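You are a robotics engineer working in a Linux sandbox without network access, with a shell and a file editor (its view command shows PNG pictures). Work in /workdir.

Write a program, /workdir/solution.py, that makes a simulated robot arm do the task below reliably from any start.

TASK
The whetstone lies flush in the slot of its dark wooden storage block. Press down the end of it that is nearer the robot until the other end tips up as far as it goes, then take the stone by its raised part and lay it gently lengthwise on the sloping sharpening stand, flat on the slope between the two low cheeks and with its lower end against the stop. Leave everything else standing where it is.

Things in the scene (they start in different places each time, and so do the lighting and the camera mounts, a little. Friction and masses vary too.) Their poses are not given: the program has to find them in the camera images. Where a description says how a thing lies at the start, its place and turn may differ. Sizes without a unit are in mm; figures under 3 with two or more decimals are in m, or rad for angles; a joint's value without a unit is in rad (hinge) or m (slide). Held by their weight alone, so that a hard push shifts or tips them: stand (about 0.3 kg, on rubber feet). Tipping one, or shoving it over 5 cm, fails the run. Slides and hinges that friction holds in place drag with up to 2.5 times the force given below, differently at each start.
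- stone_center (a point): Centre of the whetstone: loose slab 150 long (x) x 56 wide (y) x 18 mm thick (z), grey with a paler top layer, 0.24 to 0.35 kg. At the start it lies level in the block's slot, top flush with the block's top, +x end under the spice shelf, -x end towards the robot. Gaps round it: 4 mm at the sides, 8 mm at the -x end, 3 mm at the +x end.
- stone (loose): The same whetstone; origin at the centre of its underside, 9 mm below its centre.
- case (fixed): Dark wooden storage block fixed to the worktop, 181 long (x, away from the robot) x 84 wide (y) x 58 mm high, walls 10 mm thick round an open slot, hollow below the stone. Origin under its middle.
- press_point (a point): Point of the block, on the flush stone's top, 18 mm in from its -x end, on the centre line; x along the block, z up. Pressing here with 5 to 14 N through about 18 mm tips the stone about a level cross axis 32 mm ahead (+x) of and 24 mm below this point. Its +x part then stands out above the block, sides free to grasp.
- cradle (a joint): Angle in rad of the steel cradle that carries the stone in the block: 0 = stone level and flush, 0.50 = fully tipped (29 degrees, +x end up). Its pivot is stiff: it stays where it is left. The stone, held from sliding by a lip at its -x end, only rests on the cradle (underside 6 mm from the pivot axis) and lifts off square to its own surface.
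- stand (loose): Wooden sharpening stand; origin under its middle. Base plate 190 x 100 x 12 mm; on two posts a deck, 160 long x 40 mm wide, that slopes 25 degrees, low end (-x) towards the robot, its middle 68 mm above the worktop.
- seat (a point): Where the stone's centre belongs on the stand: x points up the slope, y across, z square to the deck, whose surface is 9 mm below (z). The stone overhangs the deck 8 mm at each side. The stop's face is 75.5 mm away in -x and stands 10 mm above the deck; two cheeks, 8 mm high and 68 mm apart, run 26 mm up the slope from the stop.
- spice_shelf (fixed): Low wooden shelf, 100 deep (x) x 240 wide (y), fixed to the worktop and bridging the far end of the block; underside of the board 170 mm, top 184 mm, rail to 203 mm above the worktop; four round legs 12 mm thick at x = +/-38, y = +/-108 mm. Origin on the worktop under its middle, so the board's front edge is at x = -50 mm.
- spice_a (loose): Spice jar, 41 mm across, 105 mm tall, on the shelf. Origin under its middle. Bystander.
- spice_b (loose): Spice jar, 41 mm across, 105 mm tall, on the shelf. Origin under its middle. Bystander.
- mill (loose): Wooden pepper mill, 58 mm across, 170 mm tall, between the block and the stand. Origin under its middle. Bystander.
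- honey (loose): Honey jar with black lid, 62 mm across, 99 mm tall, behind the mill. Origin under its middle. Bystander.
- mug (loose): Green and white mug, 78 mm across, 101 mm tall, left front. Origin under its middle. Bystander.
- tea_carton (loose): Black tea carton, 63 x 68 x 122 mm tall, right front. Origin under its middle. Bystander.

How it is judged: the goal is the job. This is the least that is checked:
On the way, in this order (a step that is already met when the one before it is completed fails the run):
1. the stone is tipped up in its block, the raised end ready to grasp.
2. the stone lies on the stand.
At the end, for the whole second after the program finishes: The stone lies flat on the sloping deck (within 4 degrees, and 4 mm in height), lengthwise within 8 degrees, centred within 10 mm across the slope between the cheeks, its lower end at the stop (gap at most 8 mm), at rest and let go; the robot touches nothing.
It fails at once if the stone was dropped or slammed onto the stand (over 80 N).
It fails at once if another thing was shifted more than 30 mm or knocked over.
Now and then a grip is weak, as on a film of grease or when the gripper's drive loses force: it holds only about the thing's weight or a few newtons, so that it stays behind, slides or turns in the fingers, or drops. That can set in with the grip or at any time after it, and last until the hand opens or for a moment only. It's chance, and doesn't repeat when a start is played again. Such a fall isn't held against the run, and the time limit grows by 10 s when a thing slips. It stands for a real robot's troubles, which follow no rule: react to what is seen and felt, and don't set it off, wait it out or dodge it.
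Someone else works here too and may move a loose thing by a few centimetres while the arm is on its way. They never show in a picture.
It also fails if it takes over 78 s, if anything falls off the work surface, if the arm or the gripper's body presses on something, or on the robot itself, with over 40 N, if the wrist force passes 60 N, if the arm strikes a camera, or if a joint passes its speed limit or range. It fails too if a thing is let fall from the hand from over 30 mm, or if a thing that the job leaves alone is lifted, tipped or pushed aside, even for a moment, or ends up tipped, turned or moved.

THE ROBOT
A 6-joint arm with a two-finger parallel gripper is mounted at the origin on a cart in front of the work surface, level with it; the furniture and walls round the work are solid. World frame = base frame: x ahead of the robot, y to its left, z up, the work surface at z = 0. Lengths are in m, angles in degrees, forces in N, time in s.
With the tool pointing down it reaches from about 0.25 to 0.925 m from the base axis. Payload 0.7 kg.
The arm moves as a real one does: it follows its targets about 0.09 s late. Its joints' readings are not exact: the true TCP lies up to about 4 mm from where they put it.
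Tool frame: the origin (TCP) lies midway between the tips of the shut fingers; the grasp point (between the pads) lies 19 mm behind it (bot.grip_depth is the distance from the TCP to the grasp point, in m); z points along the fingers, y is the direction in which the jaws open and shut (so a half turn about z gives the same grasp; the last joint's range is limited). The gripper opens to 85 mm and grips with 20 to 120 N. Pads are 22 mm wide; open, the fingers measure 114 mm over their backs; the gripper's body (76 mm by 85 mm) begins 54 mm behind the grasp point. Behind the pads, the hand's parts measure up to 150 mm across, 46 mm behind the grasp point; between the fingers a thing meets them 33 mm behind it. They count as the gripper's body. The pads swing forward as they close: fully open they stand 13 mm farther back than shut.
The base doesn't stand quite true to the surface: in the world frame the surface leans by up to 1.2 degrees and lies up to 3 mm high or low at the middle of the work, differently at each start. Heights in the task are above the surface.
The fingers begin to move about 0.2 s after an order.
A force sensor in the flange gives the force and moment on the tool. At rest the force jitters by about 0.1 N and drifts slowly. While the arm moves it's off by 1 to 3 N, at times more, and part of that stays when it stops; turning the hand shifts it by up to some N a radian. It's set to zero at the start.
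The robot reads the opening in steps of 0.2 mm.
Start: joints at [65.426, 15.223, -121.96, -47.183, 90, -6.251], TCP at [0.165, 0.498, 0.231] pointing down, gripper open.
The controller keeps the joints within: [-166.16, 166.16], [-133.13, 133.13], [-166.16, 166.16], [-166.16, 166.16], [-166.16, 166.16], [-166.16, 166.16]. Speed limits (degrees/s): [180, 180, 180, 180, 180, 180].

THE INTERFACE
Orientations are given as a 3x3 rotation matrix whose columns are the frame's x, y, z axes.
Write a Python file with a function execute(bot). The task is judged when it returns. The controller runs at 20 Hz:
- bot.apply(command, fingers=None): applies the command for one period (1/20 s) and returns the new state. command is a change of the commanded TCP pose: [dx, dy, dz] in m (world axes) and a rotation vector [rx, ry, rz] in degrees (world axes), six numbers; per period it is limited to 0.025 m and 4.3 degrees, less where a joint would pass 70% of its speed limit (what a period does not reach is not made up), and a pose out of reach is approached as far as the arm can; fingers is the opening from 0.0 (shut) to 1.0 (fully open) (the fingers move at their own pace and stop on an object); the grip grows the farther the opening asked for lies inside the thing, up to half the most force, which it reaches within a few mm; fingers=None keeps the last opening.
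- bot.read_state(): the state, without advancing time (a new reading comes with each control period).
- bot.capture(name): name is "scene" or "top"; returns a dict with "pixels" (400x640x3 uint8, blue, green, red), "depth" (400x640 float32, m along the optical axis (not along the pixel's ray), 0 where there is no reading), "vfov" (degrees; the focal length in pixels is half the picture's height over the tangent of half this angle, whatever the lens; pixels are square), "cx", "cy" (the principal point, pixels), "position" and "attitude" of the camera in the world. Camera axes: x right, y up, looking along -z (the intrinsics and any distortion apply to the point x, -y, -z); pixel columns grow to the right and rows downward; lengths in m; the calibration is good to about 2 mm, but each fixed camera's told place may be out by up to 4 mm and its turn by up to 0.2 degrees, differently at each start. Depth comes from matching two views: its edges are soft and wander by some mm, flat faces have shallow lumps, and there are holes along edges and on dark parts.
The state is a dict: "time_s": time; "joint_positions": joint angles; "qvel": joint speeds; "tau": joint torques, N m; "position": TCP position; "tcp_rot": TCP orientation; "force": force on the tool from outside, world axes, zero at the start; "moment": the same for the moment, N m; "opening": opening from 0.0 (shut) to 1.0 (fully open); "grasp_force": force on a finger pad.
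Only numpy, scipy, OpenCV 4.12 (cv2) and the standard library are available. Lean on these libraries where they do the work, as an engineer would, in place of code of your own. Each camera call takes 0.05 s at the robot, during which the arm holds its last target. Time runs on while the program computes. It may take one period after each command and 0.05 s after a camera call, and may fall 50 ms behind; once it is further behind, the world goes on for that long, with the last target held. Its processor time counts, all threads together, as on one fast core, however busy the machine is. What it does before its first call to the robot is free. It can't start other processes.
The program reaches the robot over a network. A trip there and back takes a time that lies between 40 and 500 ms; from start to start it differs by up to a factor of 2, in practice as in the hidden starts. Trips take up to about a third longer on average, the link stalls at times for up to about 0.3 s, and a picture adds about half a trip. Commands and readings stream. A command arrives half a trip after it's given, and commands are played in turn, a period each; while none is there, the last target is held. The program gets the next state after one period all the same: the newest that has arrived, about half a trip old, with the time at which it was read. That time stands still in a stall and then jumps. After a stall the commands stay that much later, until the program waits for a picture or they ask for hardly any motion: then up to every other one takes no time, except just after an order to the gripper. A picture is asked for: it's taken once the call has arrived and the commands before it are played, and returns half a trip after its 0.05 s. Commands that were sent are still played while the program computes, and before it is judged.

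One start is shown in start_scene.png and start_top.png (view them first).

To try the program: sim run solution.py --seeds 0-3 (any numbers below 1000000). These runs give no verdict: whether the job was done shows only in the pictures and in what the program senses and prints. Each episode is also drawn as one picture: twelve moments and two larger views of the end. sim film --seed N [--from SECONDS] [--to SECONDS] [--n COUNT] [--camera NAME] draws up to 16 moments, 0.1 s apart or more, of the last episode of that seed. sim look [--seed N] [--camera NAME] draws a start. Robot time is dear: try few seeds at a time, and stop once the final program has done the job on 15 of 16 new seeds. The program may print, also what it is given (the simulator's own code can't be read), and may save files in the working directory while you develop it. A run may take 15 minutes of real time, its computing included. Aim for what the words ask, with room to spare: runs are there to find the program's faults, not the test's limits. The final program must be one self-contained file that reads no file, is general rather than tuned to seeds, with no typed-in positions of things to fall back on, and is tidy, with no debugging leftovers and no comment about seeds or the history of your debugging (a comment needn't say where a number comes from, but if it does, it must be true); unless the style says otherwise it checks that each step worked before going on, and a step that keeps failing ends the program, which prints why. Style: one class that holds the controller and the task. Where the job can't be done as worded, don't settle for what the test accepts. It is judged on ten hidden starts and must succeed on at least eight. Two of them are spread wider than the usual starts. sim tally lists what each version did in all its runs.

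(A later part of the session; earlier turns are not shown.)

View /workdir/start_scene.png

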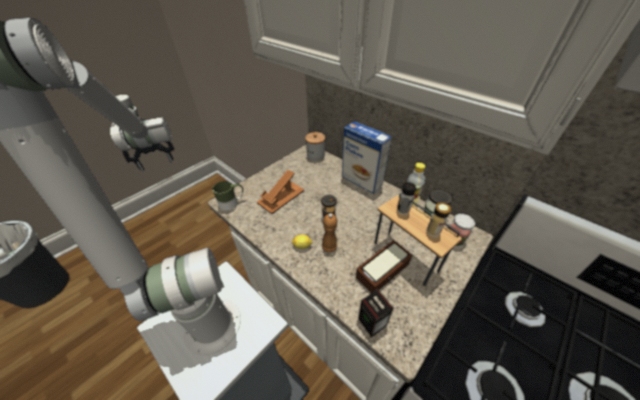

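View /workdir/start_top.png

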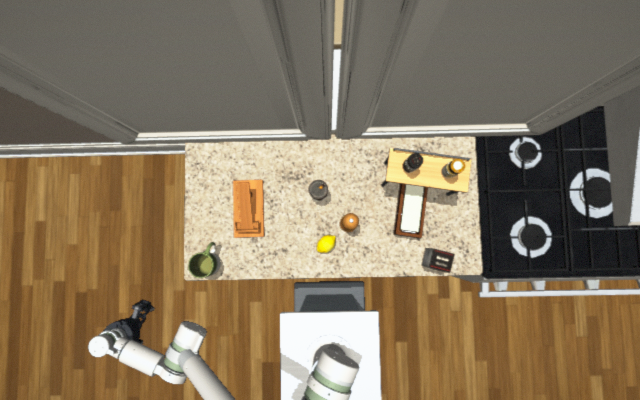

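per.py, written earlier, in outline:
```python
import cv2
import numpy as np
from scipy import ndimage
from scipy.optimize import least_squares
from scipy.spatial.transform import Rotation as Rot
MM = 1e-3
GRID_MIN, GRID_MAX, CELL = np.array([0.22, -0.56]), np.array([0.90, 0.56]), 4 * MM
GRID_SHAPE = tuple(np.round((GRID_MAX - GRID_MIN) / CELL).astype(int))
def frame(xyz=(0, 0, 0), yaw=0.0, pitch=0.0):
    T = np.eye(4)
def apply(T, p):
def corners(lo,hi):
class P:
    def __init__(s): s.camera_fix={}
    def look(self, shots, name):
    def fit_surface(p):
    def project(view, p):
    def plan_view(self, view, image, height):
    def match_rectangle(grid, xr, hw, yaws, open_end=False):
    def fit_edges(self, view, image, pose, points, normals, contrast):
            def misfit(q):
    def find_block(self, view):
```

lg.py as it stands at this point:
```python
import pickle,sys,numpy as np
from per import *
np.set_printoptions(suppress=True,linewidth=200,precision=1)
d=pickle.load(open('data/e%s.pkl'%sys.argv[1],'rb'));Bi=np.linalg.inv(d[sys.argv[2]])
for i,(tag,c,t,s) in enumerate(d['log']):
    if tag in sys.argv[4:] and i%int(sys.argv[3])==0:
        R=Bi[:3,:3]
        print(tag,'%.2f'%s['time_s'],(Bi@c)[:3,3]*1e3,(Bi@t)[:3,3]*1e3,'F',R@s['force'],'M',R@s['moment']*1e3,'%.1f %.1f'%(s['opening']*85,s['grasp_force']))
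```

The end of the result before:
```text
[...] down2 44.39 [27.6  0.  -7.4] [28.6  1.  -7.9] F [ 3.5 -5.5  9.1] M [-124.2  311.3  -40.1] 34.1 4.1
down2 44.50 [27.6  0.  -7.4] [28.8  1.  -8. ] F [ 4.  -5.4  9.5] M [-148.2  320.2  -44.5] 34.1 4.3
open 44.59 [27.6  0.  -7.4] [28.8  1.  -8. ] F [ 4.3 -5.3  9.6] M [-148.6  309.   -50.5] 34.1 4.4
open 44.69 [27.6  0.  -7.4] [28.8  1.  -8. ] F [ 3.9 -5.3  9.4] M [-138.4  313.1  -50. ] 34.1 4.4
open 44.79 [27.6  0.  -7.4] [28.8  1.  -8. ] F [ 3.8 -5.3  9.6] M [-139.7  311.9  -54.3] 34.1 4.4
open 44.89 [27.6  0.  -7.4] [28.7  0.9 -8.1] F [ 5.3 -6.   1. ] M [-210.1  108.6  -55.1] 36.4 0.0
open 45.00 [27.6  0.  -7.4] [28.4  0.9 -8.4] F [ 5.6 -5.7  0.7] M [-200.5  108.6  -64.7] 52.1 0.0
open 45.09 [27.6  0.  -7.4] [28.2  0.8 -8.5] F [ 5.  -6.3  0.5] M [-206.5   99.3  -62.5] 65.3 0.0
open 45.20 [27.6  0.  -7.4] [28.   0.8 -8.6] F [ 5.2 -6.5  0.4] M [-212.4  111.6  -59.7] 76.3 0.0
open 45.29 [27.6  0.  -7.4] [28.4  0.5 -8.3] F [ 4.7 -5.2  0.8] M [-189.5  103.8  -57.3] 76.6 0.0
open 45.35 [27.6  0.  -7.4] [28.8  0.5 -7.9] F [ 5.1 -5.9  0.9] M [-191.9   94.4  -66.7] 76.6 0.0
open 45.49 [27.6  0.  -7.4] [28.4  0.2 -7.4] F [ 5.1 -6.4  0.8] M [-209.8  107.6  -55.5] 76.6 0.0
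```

```bash
cd /workdir; cat > sv.py <<'E'
import pickle,sys,numpy as np,cv2
d=pickle.load(open('data/e%s.pkl'%sys.argv[1],'rb'));t=[]
for k,v in d['shots'].items():
    im=np.hstack([v['top']['pixels'][110:310,170:500],v['scene']['pixels'][130:330,180:490]]);im=cv2.resize(im,None,fx=1.5,fy=1.5,interpolation=cv2.INTER_CUBIC)
    cv2.putText(im,k,(5,20),0,.7,(0,255,255),2);t.append(im)
if len(t)%2:t.append(t[0]*0)
cv2.imwrite('a.png',np.vstack([np.hstack(t[i:i+2]) for i in range(0,len(t),2)]))
E
python3 sv.py 1
cat > kin.py <<'E'
import pickle,numpy as np
from scipy.optimize import least_squares
from scipy.spatial.transform import Rotation as R
L=pickle.load(open('data/e1.pkl','rb'))['log']
q=np.radians([l[3]['joint_positions'] for l in L]);p=np.array([l[3]['position'] for l in L]);Rt=np.array([l[3]['tcp_rot'] for l in L])
print(np.degrees(q[::60]).round(1))
r=np.c_[np.cos(q[:,0]),np.sin(q[:,0]),0*q[:,0]];n=np.c_[-np.sin(q[:,0]),np.cos(q[:,0]),0*q[:,0]];z=np.array([0,0,1.])+0*r
tz=Rt[:,:,2];a5=np.cross(tz,n);a5/=np.linalg.norm(a5,axis=1)[:,None]
for s2,s3 in((1,1),(1,-1),(-1,1),(-1,-1)):
    a=s2*q[:,1];b=a+s3*q[:,2]
    cols=[z,n,r,r*np.sin(a)[:,None]+z*np.cos(a)[:,None],r*np.sin(b)[:,None]+z*np.cos(b)[:,None],a5,tz]
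    A=np.stack([c.ravel() for c in cols],1);x,res=np.linalg.lstsq(A,p.ravel(),rcond=None)[:2]
    print(s2,s3,x.round(4),np.sqrt(res/len(A)),a5[0])
E
python3 kin.py
```

View /workdir/a.png

View /workdir/pics/film_10_0.png

```text
[[  65.4   15.3 -122.   -47.2   90.    -6.3]
 [ -18.5  -10.1 -142.5  -42.8   90.6  -24.3]
 [ -35.7   43.7 -153.4 -106.6   90.5  -32. ]
 [ -32.5   37.8 -145.9  -93.5   90.6  -28.8]
 [ -32.9   41.6 -147.7  -99.1   90.5  -29.4]
 [ -32.8   40.4 -147.5  -97.3   90.6  -29.1]
 [ -32.8   29.8 -146.7  -86.    90.5  -29.1]
 [ -33.1   56.9 -144.2 -136.3  104.1  -26.1]
 [ -33.    46.8 -145.2 -127.2  104.1  -26. ]
 [  -1.9   13.4 -148.1  -98.    92.1   -2.6]
 [  24.9   38.3 -136.7 -109.3   82.9   17.1]
 [  23.2   46.8 -128.8 -109.9   83.5   15.6]
 [  23.4   47.3 -129.8 -111.3   83.5   15.7]
 [  23.9   48.4 -132.1 -114.8   83.2   16.3]
 [  23.8   48.9 -131.7 -114.9   83.3   16.2]]
1 1 [ 0.2865  0.0568  0.0329  0.0134 -0.2313  0.1743  0.2909] [0.03292422] [ 0.41586661  0.90942462 -0.00135223]
1 -1 [0.2548 0.0572 0.     0.4607 0.3438 0.1672 0.2158] [9.54787752e-17] [ 0.41586661  0.90942462 -0.00135223]
-1 1 [0.4227 0.0566 0.4834 0.1771 0.1367 0.0352 0.3416] [0.04457682] [ 0.41586661  0.90942462 -0.00135223]
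-1 -1 [ 0.4002  0.0567  0.4398 -0.0901 -0.2175  0.131   0.314 ] [0.04126067] [ 0.41586661  0.90942462 -0.00135223]
```

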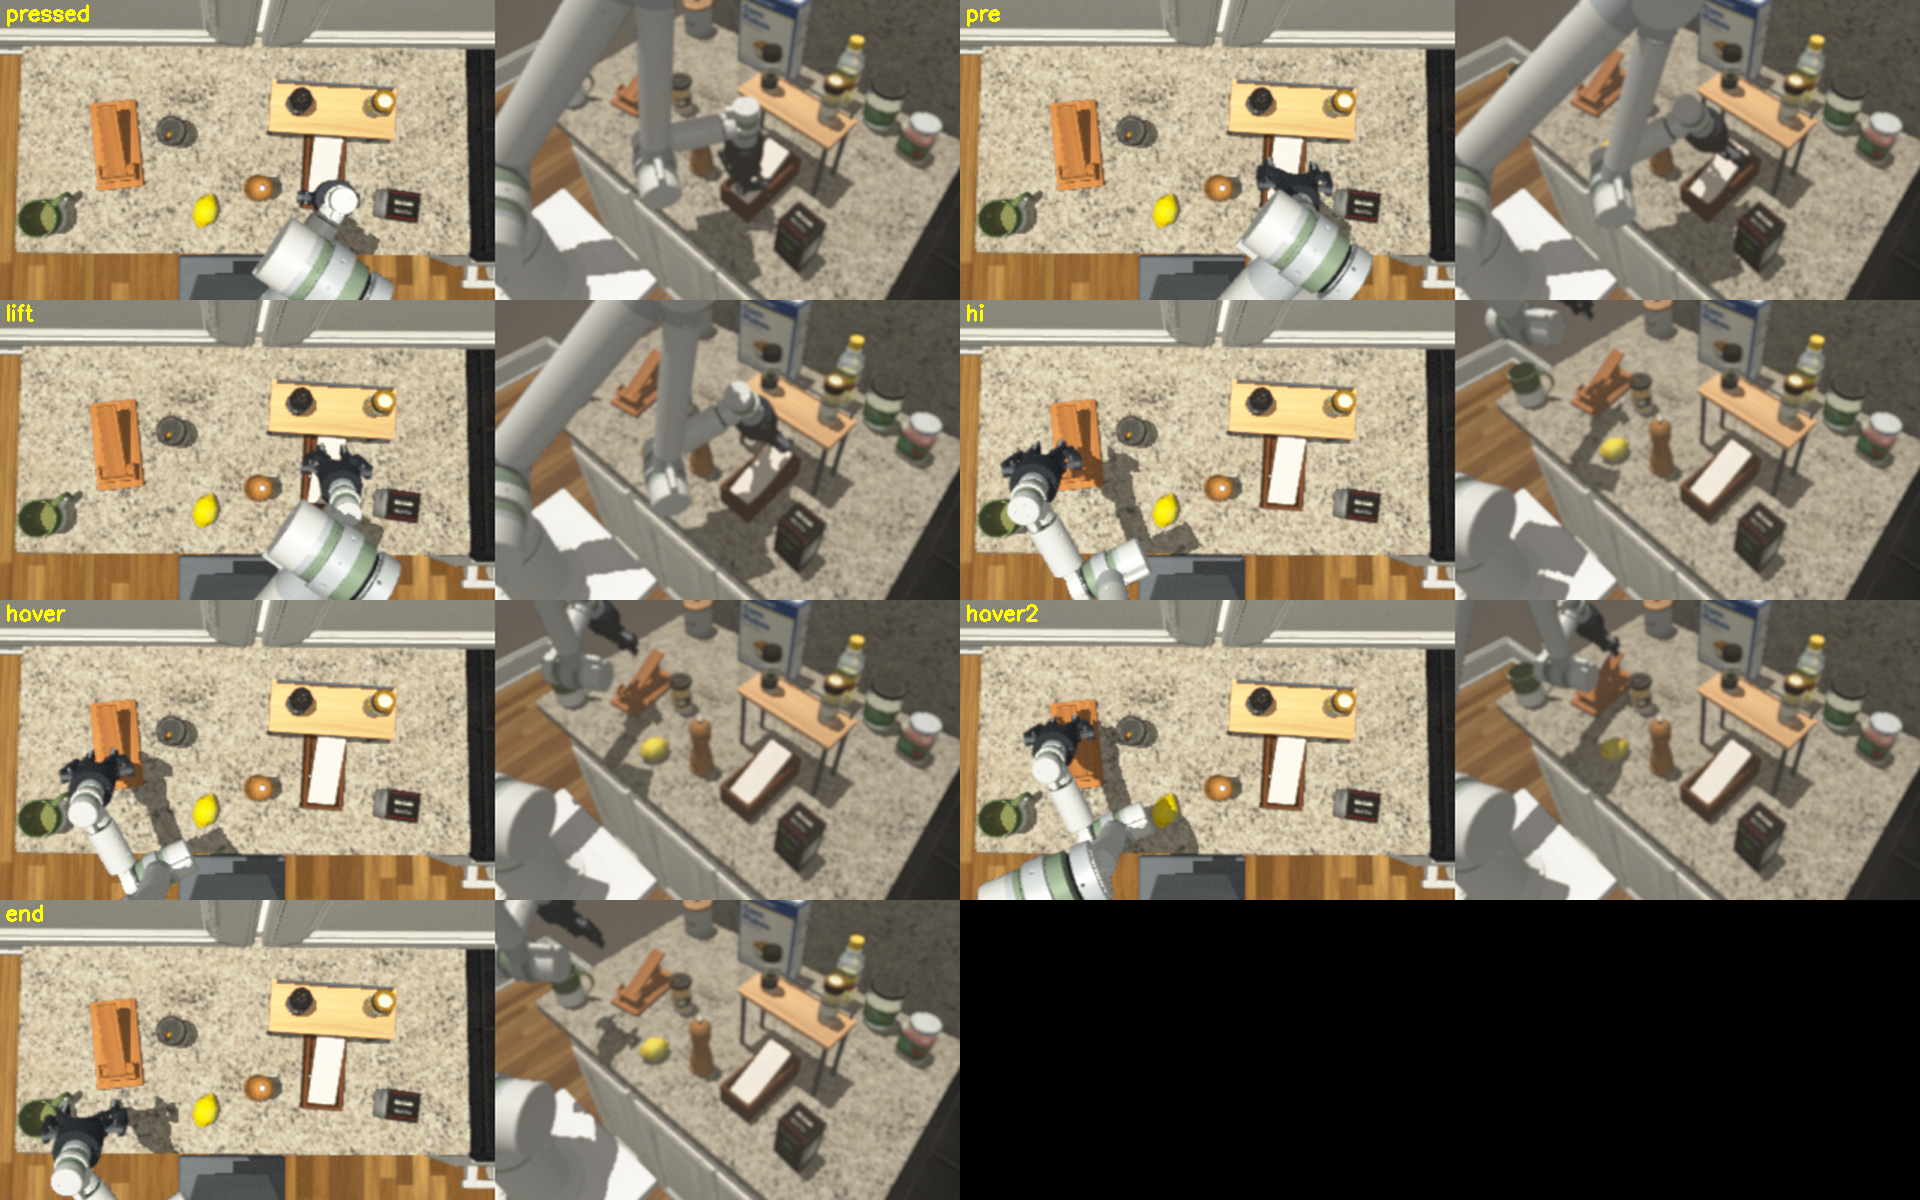

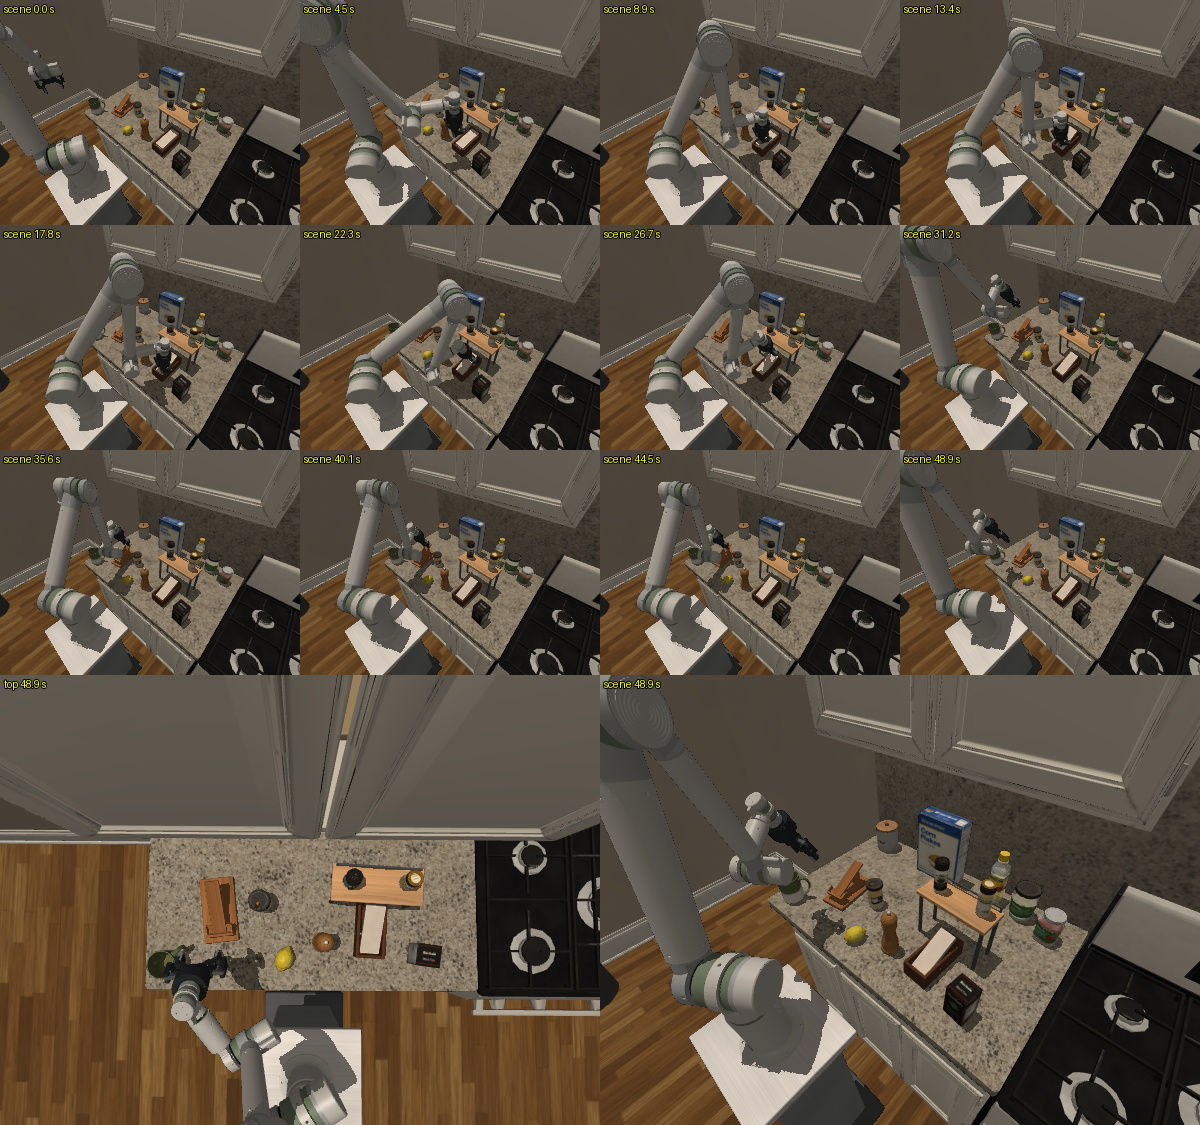

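```bash
cd /workdir; cat > wr.py <<'E'
import pickle
from per import *
d=pickle.load(open('data/e1.pkl','rb'));p=P();p.camera_fix=d['camera_fix'];L=d['log']
def last(tag): return [l for l in L if l[0]==tag][-1][3]
ims=[]
for shot,tag in(('hover2','carry'),('lift','lift'),('pre','pre'),('end','away')):
    s=last(tag);q=np.radians(s['joint_positions']);n=np.array([-np.sin(q[0]),np.cos(q[0]),0]);tz=s['tcp_rot'][:,2]
    a5=np.cross(tz,n);a5/=np.linalg.norm(a5);j5=s['position']-.2158*tz;j4=j5-.1672*a5
    row=[np.zeros((500,500,3),np.uint8) for _ in range(4)]
    for cam,col in(('top',(0,255,0)),('scene',(0,128,255))):
        v=p.look([d['shots'][shot][cam]],cam);Q=apply(np.linalg.inv(p.camera_fix[cam]),v['points'][v['depth']>0]);Q=Q[Q[:,2]>.11]
        A=(Q-j4)@np.c_[a5,n,np.cross(a5,n)];A=A[np.linalg.norm(A,axis=1)<.25]
        H=(Q-s['position'])@s['tcp_rot'];H=H[(abs(H[:,:2])<.1).all(1)&(H[:,2]>-.3)]*[1,1,-1]-[0,0,.1]
        for im,X in zip(row,(A[:,[1,0]],A[A[:,0]<.06][:,[1,2]],H[:,[1,2]],H[:,[0,2]])):
            for u,w in (X*[1e3,-1e3]*1.5+250).astype(int): cv2.circle(im,(u,w),1,col,-1)
    for im in row:
        for k in range(25,500,75): im[k]=np.maximum(im[k],60);im[:,k]=np.maximum(im[:,k],60)
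        im[250]=im[:,250]=140
    ims.append(np.hstack(row))
cv2.imwrite('a.png',np.vstack(ims))
E
python3 wr.py
```

View /workdir/a.png

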